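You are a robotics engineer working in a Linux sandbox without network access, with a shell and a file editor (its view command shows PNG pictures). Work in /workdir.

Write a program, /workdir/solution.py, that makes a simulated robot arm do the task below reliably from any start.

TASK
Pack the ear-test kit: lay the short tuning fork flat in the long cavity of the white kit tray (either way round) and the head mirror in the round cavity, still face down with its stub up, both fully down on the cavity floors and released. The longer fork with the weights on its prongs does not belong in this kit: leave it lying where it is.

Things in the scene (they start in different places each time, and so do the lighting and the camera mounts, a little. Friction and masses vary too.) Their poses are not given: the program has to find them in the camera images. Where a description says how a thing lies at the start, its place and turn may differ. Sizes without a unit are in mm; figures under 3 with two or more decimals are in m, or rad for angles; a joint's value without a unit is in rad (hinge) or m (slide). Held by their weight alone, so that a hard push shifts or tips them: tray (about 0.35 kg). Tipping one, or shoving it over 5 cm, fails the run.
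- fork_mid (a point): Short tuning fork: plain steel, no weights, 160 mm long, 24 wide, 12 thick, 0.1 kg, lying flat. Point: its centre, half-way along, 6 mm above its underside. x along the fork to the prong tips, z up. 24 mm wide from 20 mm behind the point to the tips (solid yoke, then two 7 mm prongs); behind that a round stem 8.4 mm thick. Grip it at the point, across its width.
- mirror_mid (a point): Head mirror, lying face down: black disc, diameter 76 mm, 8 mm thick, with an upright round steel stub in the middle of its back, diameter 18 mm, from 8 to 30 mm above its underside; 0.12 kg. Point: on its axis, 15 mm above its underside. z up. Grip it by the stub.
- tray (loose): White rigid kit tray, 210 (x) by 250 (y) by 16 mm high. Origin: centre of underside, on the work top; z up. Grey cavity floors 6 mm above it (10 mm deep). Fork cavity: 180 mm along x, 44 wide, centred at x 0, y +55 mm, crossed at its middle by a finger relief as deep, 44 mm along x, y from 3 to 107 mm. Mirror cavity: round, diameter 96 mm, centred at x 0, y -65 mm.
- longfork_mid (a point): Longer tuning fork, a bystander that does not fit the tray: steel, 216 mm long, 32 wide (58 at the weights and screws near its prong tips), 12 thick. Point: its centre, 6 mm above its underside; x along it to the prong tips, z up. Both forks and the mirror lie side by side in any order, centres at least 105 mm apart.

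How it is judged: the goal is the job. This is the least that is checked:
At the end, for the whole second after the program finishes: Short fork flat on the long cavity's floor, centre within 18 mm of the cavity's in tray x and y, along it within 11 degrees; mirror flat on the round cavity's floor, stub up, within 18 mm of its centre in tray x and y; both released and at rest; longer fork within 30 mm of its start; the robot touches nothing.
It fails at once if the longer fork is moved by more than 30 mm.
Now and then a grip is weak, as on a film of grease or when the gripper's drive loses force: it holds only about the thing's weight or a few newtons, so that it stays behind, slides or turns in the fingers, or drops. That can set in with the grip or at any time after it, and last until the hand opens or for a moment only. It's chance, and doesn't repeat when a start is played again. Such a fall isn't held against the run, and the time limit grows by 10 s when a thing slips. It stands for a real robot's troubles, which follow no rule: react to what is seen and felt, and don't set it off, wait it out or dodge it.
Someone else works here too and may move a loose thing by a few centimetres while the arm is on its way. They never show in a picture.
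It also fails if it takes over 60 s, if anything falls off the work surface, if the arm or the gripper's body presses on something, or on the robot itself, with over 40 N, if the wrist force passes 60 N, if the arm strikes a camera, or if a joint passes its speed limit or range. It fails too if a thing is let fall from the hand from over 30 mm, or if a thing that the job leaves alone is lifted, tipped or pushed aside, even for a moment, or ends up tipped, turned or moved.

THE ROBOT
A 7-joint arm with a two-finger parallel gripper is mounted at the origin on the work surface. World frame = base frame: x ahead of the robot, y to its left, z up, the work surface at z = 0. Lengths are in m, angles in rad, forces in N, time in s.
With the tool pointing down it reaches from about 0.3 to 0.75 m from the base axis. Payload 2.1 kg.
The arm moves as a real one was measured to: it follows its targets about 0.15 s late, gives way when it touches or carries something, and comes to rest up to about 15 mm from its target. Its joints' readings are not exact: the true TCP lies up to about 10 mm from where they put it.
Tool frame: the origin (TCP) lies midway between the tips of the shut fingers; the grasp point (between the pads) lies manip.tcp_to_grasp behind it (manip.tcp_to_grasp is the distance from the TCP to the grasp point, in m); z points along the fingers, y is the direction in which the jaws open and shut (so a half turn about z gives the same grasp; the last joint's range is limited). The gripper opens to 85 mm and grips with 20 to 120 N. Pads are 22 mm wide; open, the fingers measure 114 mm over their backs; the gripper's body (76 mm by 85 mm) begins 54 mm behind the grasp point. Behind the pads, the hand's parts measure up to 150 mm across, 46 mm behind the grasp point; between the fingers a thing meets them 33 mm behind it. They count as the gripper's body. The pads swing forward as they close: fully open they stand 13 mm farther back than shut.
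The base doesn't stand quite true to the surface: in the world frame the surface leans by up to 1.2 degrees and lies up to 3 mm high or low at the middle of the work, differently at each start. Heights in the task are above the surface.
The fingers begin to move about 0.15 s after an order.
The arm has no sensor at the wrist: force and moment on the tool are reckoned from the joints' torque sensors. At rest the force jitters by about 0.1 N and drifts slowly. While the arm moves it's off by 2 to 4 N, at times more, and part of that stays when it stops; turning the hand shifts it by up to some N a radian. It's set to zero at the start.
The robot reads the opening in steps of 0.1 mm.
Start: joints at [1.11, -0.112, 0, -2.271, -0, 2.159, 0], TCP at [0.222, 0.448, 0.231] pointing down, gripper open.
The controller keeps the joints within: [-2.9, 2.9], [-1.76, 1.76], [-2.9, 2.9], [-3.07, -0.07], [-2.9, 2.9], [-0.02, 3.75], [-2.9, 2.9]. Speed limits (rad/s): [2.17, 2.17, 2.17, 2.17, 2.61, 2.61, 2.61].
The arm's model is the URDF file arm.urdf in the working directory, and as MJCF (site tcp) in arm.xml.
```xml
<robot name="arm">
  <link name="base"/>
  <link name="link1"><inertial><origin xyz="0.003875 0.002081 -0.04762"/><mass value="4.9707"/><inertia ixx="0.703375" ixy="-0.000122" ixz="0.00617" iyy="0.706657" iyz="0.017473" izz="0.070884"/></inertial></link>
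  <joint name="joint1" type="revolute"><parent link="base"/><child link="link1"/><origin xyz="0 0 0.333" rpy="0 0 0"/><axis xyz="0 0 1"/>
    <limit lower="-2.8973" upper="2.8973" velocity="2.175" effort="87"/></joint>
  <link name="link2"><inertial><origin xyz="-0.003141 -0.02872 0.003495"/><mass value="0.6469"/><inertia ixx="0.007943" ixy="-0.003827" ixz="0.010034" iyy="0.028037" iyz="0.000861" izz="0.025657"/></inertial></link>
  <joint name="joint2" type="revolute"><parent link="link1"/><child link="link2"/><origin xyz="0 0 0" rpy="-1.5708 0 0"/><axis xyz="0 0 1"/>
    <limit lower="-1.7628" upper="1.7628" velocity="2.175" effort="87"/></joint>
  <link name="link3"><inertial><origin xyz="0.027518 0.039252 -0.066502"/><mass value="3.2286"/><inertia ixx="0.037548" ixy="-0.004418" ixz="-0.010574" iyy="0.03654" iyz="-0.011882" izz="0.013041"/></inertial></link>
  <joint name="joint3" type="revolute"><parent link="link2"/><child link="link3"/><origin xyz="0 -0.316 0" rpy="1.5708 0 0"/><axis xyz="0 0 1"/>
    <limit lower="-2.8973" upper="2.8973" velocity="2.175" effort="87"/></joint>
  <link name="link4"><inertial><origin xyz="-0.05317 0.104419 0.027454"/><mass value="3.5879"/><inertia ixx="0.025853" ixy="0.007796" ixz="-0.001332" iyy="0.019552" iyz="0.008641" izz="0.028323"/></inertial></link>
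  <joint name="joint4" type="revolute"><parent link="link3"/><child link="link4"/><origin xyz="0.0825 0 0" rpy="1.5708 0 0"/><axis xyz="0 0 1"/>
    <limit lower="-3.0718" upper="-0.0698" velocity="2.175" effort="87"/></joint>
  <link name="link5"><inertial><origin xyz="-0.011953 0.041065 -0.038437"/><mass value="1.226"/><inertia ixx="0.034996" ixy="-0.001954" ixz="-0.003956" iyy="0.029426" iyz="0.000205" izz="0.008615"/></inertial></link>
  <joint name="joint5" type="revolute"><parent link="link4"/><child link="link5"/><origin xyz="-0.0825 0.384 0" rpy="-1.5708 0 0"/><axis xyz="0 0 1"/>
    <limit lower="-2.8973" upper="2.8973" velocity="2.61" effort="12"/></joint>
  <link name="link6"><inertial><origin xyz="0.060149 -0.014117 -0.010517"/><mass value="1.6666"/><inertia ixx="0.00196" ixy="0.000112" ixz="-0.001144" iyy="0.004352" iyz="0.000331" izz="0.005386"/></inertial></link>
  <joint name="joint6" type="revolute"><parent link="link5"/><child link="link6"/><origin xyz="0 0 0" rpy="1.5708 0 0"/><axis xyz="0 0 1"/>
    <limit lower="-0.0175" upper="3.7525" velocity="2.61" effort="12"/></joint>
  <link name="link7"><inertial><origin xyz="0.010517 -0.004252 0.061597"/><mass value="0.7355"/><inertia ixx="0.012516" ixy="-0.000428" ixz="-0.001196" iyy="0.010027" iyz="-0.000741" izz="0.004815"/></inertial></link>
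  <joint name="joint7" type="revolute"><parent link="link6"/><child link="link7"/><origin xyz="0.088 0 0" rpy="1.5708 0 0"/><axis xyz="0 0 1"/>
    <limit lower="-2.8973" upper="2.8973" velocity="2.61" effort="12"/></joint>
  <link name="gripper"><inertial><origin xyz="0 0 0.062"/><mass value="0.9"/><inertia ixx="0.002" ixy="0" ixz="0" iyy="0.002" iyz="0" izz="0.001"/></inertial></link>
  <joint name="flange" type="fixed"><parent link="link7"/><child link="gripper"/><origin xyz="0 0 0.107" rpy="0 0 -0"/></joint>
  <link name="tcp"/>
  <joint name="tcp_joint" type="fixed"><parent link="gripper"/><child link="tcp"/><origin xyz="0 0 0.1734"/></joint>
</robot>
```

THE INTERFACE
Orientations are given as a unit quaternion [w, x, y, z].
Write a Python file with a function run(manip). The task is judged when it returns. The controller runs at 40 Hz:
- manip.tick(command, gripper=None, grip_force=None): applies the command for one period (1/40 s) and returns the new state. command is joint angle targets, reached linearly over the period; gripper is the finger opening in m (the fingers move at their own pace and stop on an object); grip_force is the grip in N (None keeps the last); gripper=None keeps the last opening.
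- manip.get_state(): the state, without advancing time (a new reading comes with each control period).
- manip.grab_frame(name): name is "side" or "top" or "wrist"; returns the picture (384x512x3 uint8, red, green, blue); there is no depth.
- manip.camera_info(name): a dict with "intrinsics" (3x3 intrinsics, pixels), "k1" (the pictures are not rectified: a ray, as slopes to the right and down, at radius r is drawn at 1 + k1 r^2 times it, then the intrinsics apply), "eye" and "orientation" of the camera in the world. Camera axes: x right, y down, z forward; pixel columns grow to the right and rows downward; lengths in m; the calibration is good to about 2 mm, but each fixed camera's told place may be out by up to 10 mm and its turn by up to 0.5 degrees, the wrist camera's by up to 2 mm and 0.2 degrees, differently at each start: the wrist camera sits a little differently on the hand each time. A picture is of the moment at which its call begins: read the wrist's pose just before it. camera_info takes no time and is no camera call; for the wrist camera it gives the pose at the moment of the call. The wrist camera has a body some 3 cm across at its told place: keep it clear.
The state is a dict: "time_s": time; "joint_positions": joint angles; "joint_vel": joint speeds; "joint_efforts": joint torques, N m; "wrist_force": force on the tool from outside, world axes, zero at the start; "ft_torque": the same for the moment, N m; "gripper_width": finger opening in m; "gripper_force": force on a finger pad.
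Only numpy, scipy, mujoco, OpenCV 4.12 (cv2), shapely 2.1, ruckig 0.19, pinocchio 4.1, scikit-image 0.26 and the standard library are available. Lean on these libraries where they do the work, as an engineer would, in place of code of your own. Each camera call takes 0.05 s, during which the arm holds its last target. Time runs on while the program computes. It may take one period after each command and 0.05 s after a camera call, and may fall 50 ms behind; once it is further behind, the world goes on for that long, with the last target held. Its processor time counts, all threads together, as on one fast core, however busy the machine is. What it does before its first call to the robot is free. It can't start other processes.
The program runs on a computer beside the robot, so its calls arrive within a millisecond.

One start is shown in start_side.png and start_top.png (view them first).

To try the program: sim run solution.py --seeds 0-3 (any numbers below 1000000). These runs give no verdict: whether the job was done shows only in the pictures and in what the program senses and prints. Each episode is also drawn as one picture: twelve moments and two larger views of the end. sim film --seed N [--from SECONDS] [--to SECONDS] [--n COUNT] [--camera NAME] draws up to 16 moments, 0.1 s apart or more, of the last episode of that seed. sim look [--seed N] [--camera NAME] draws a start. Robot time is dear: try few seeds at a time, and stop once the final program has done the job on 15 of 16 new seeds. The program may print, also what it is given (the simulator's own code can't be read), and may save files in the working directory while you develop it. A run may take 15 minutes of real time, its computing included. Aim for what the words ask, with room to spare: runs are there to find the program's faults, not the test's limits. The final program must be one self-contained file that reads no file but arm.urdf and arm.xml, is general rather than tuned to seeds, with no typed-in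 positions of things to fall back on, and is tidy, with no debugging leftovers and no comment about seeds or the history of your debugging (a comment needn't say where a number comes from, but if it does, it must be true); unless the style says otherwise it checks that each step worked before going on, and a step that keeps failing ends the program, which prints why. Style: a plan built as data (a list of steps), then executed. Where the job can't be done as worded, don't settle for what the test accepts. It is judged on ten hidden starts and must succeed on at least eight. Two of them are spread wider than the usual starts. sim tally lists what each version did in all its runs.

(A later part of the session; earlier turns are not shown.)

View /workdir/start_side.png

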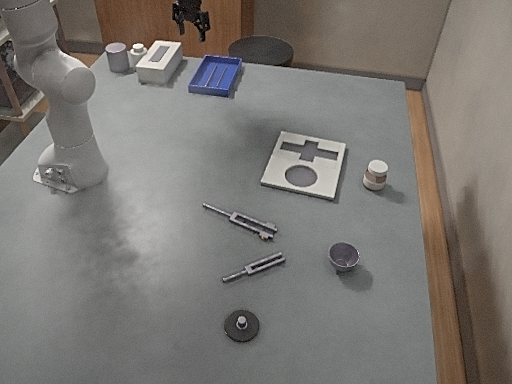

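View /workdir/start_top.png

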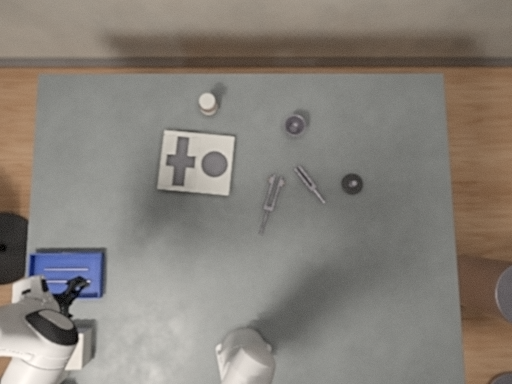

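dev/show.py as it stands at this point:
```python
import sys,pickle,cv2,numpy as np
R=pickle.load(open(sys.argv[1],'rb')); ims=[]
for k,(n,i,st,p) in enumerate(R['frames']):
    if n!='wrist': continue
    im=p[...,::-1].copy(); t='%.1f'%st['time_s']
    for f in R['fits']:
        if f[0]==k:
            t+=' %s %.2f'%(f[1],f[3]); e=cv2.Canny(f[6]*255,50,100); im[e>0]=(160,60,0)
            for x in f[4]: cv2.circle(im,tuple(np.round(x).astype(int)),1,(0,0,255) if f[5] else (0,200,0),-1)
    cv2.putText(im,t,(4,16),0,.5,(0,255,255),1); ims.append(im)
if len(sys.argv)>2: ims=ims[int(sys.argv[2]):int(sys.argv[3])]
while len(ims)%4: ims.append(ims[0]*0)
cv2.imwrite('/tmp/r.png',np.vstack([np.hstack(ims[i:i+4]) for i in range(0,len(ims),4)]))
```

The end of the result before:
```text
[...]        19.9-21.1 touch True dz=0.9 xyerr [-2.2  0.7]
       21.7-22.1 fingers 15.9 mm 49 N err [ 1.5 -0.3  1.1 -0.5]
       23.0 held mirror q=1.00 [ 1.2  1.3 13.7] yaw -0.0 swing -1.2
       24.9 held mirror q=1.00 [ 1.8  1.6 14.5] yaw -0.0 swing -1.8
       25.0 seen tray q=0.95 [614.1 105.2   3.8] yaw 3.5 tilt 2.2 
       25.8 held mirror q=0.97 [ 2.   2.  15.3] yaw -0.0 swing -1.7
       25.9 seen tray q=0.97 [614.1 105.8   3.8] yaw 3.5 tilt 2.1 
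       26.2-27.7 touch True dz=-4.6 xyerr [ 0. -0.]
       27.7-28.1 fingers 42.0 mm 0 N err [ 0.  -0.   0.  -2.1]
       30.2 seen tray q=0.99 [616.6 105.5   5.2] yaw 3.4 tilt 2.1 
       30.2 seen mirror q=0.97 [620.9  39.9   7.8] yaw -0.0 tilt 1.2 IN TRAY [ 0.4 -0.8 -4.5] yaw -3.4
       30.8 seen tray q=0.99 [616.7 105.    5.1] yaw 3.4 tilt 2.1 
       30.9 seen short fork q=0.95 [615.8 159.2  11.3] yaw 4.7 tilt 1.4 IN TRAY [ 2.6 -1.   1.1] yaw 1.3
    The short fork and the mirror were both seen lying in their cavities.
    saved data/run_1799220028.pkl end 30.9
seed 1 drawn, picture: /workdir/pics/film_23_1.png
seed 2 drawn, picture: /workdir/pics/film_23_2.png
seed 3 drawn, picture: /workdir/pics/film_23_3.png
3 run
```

```bash
cd /workdir; python dev/show.py data/run_1799220030.pkl; cp /tmp/r.png /tmp/r1.png; python dev/show.py data/run_1799220031.pkl; cp /tmp/r.png /tmp/r2.png
```

View /tmp/r1.png

View /tmp/r2.png

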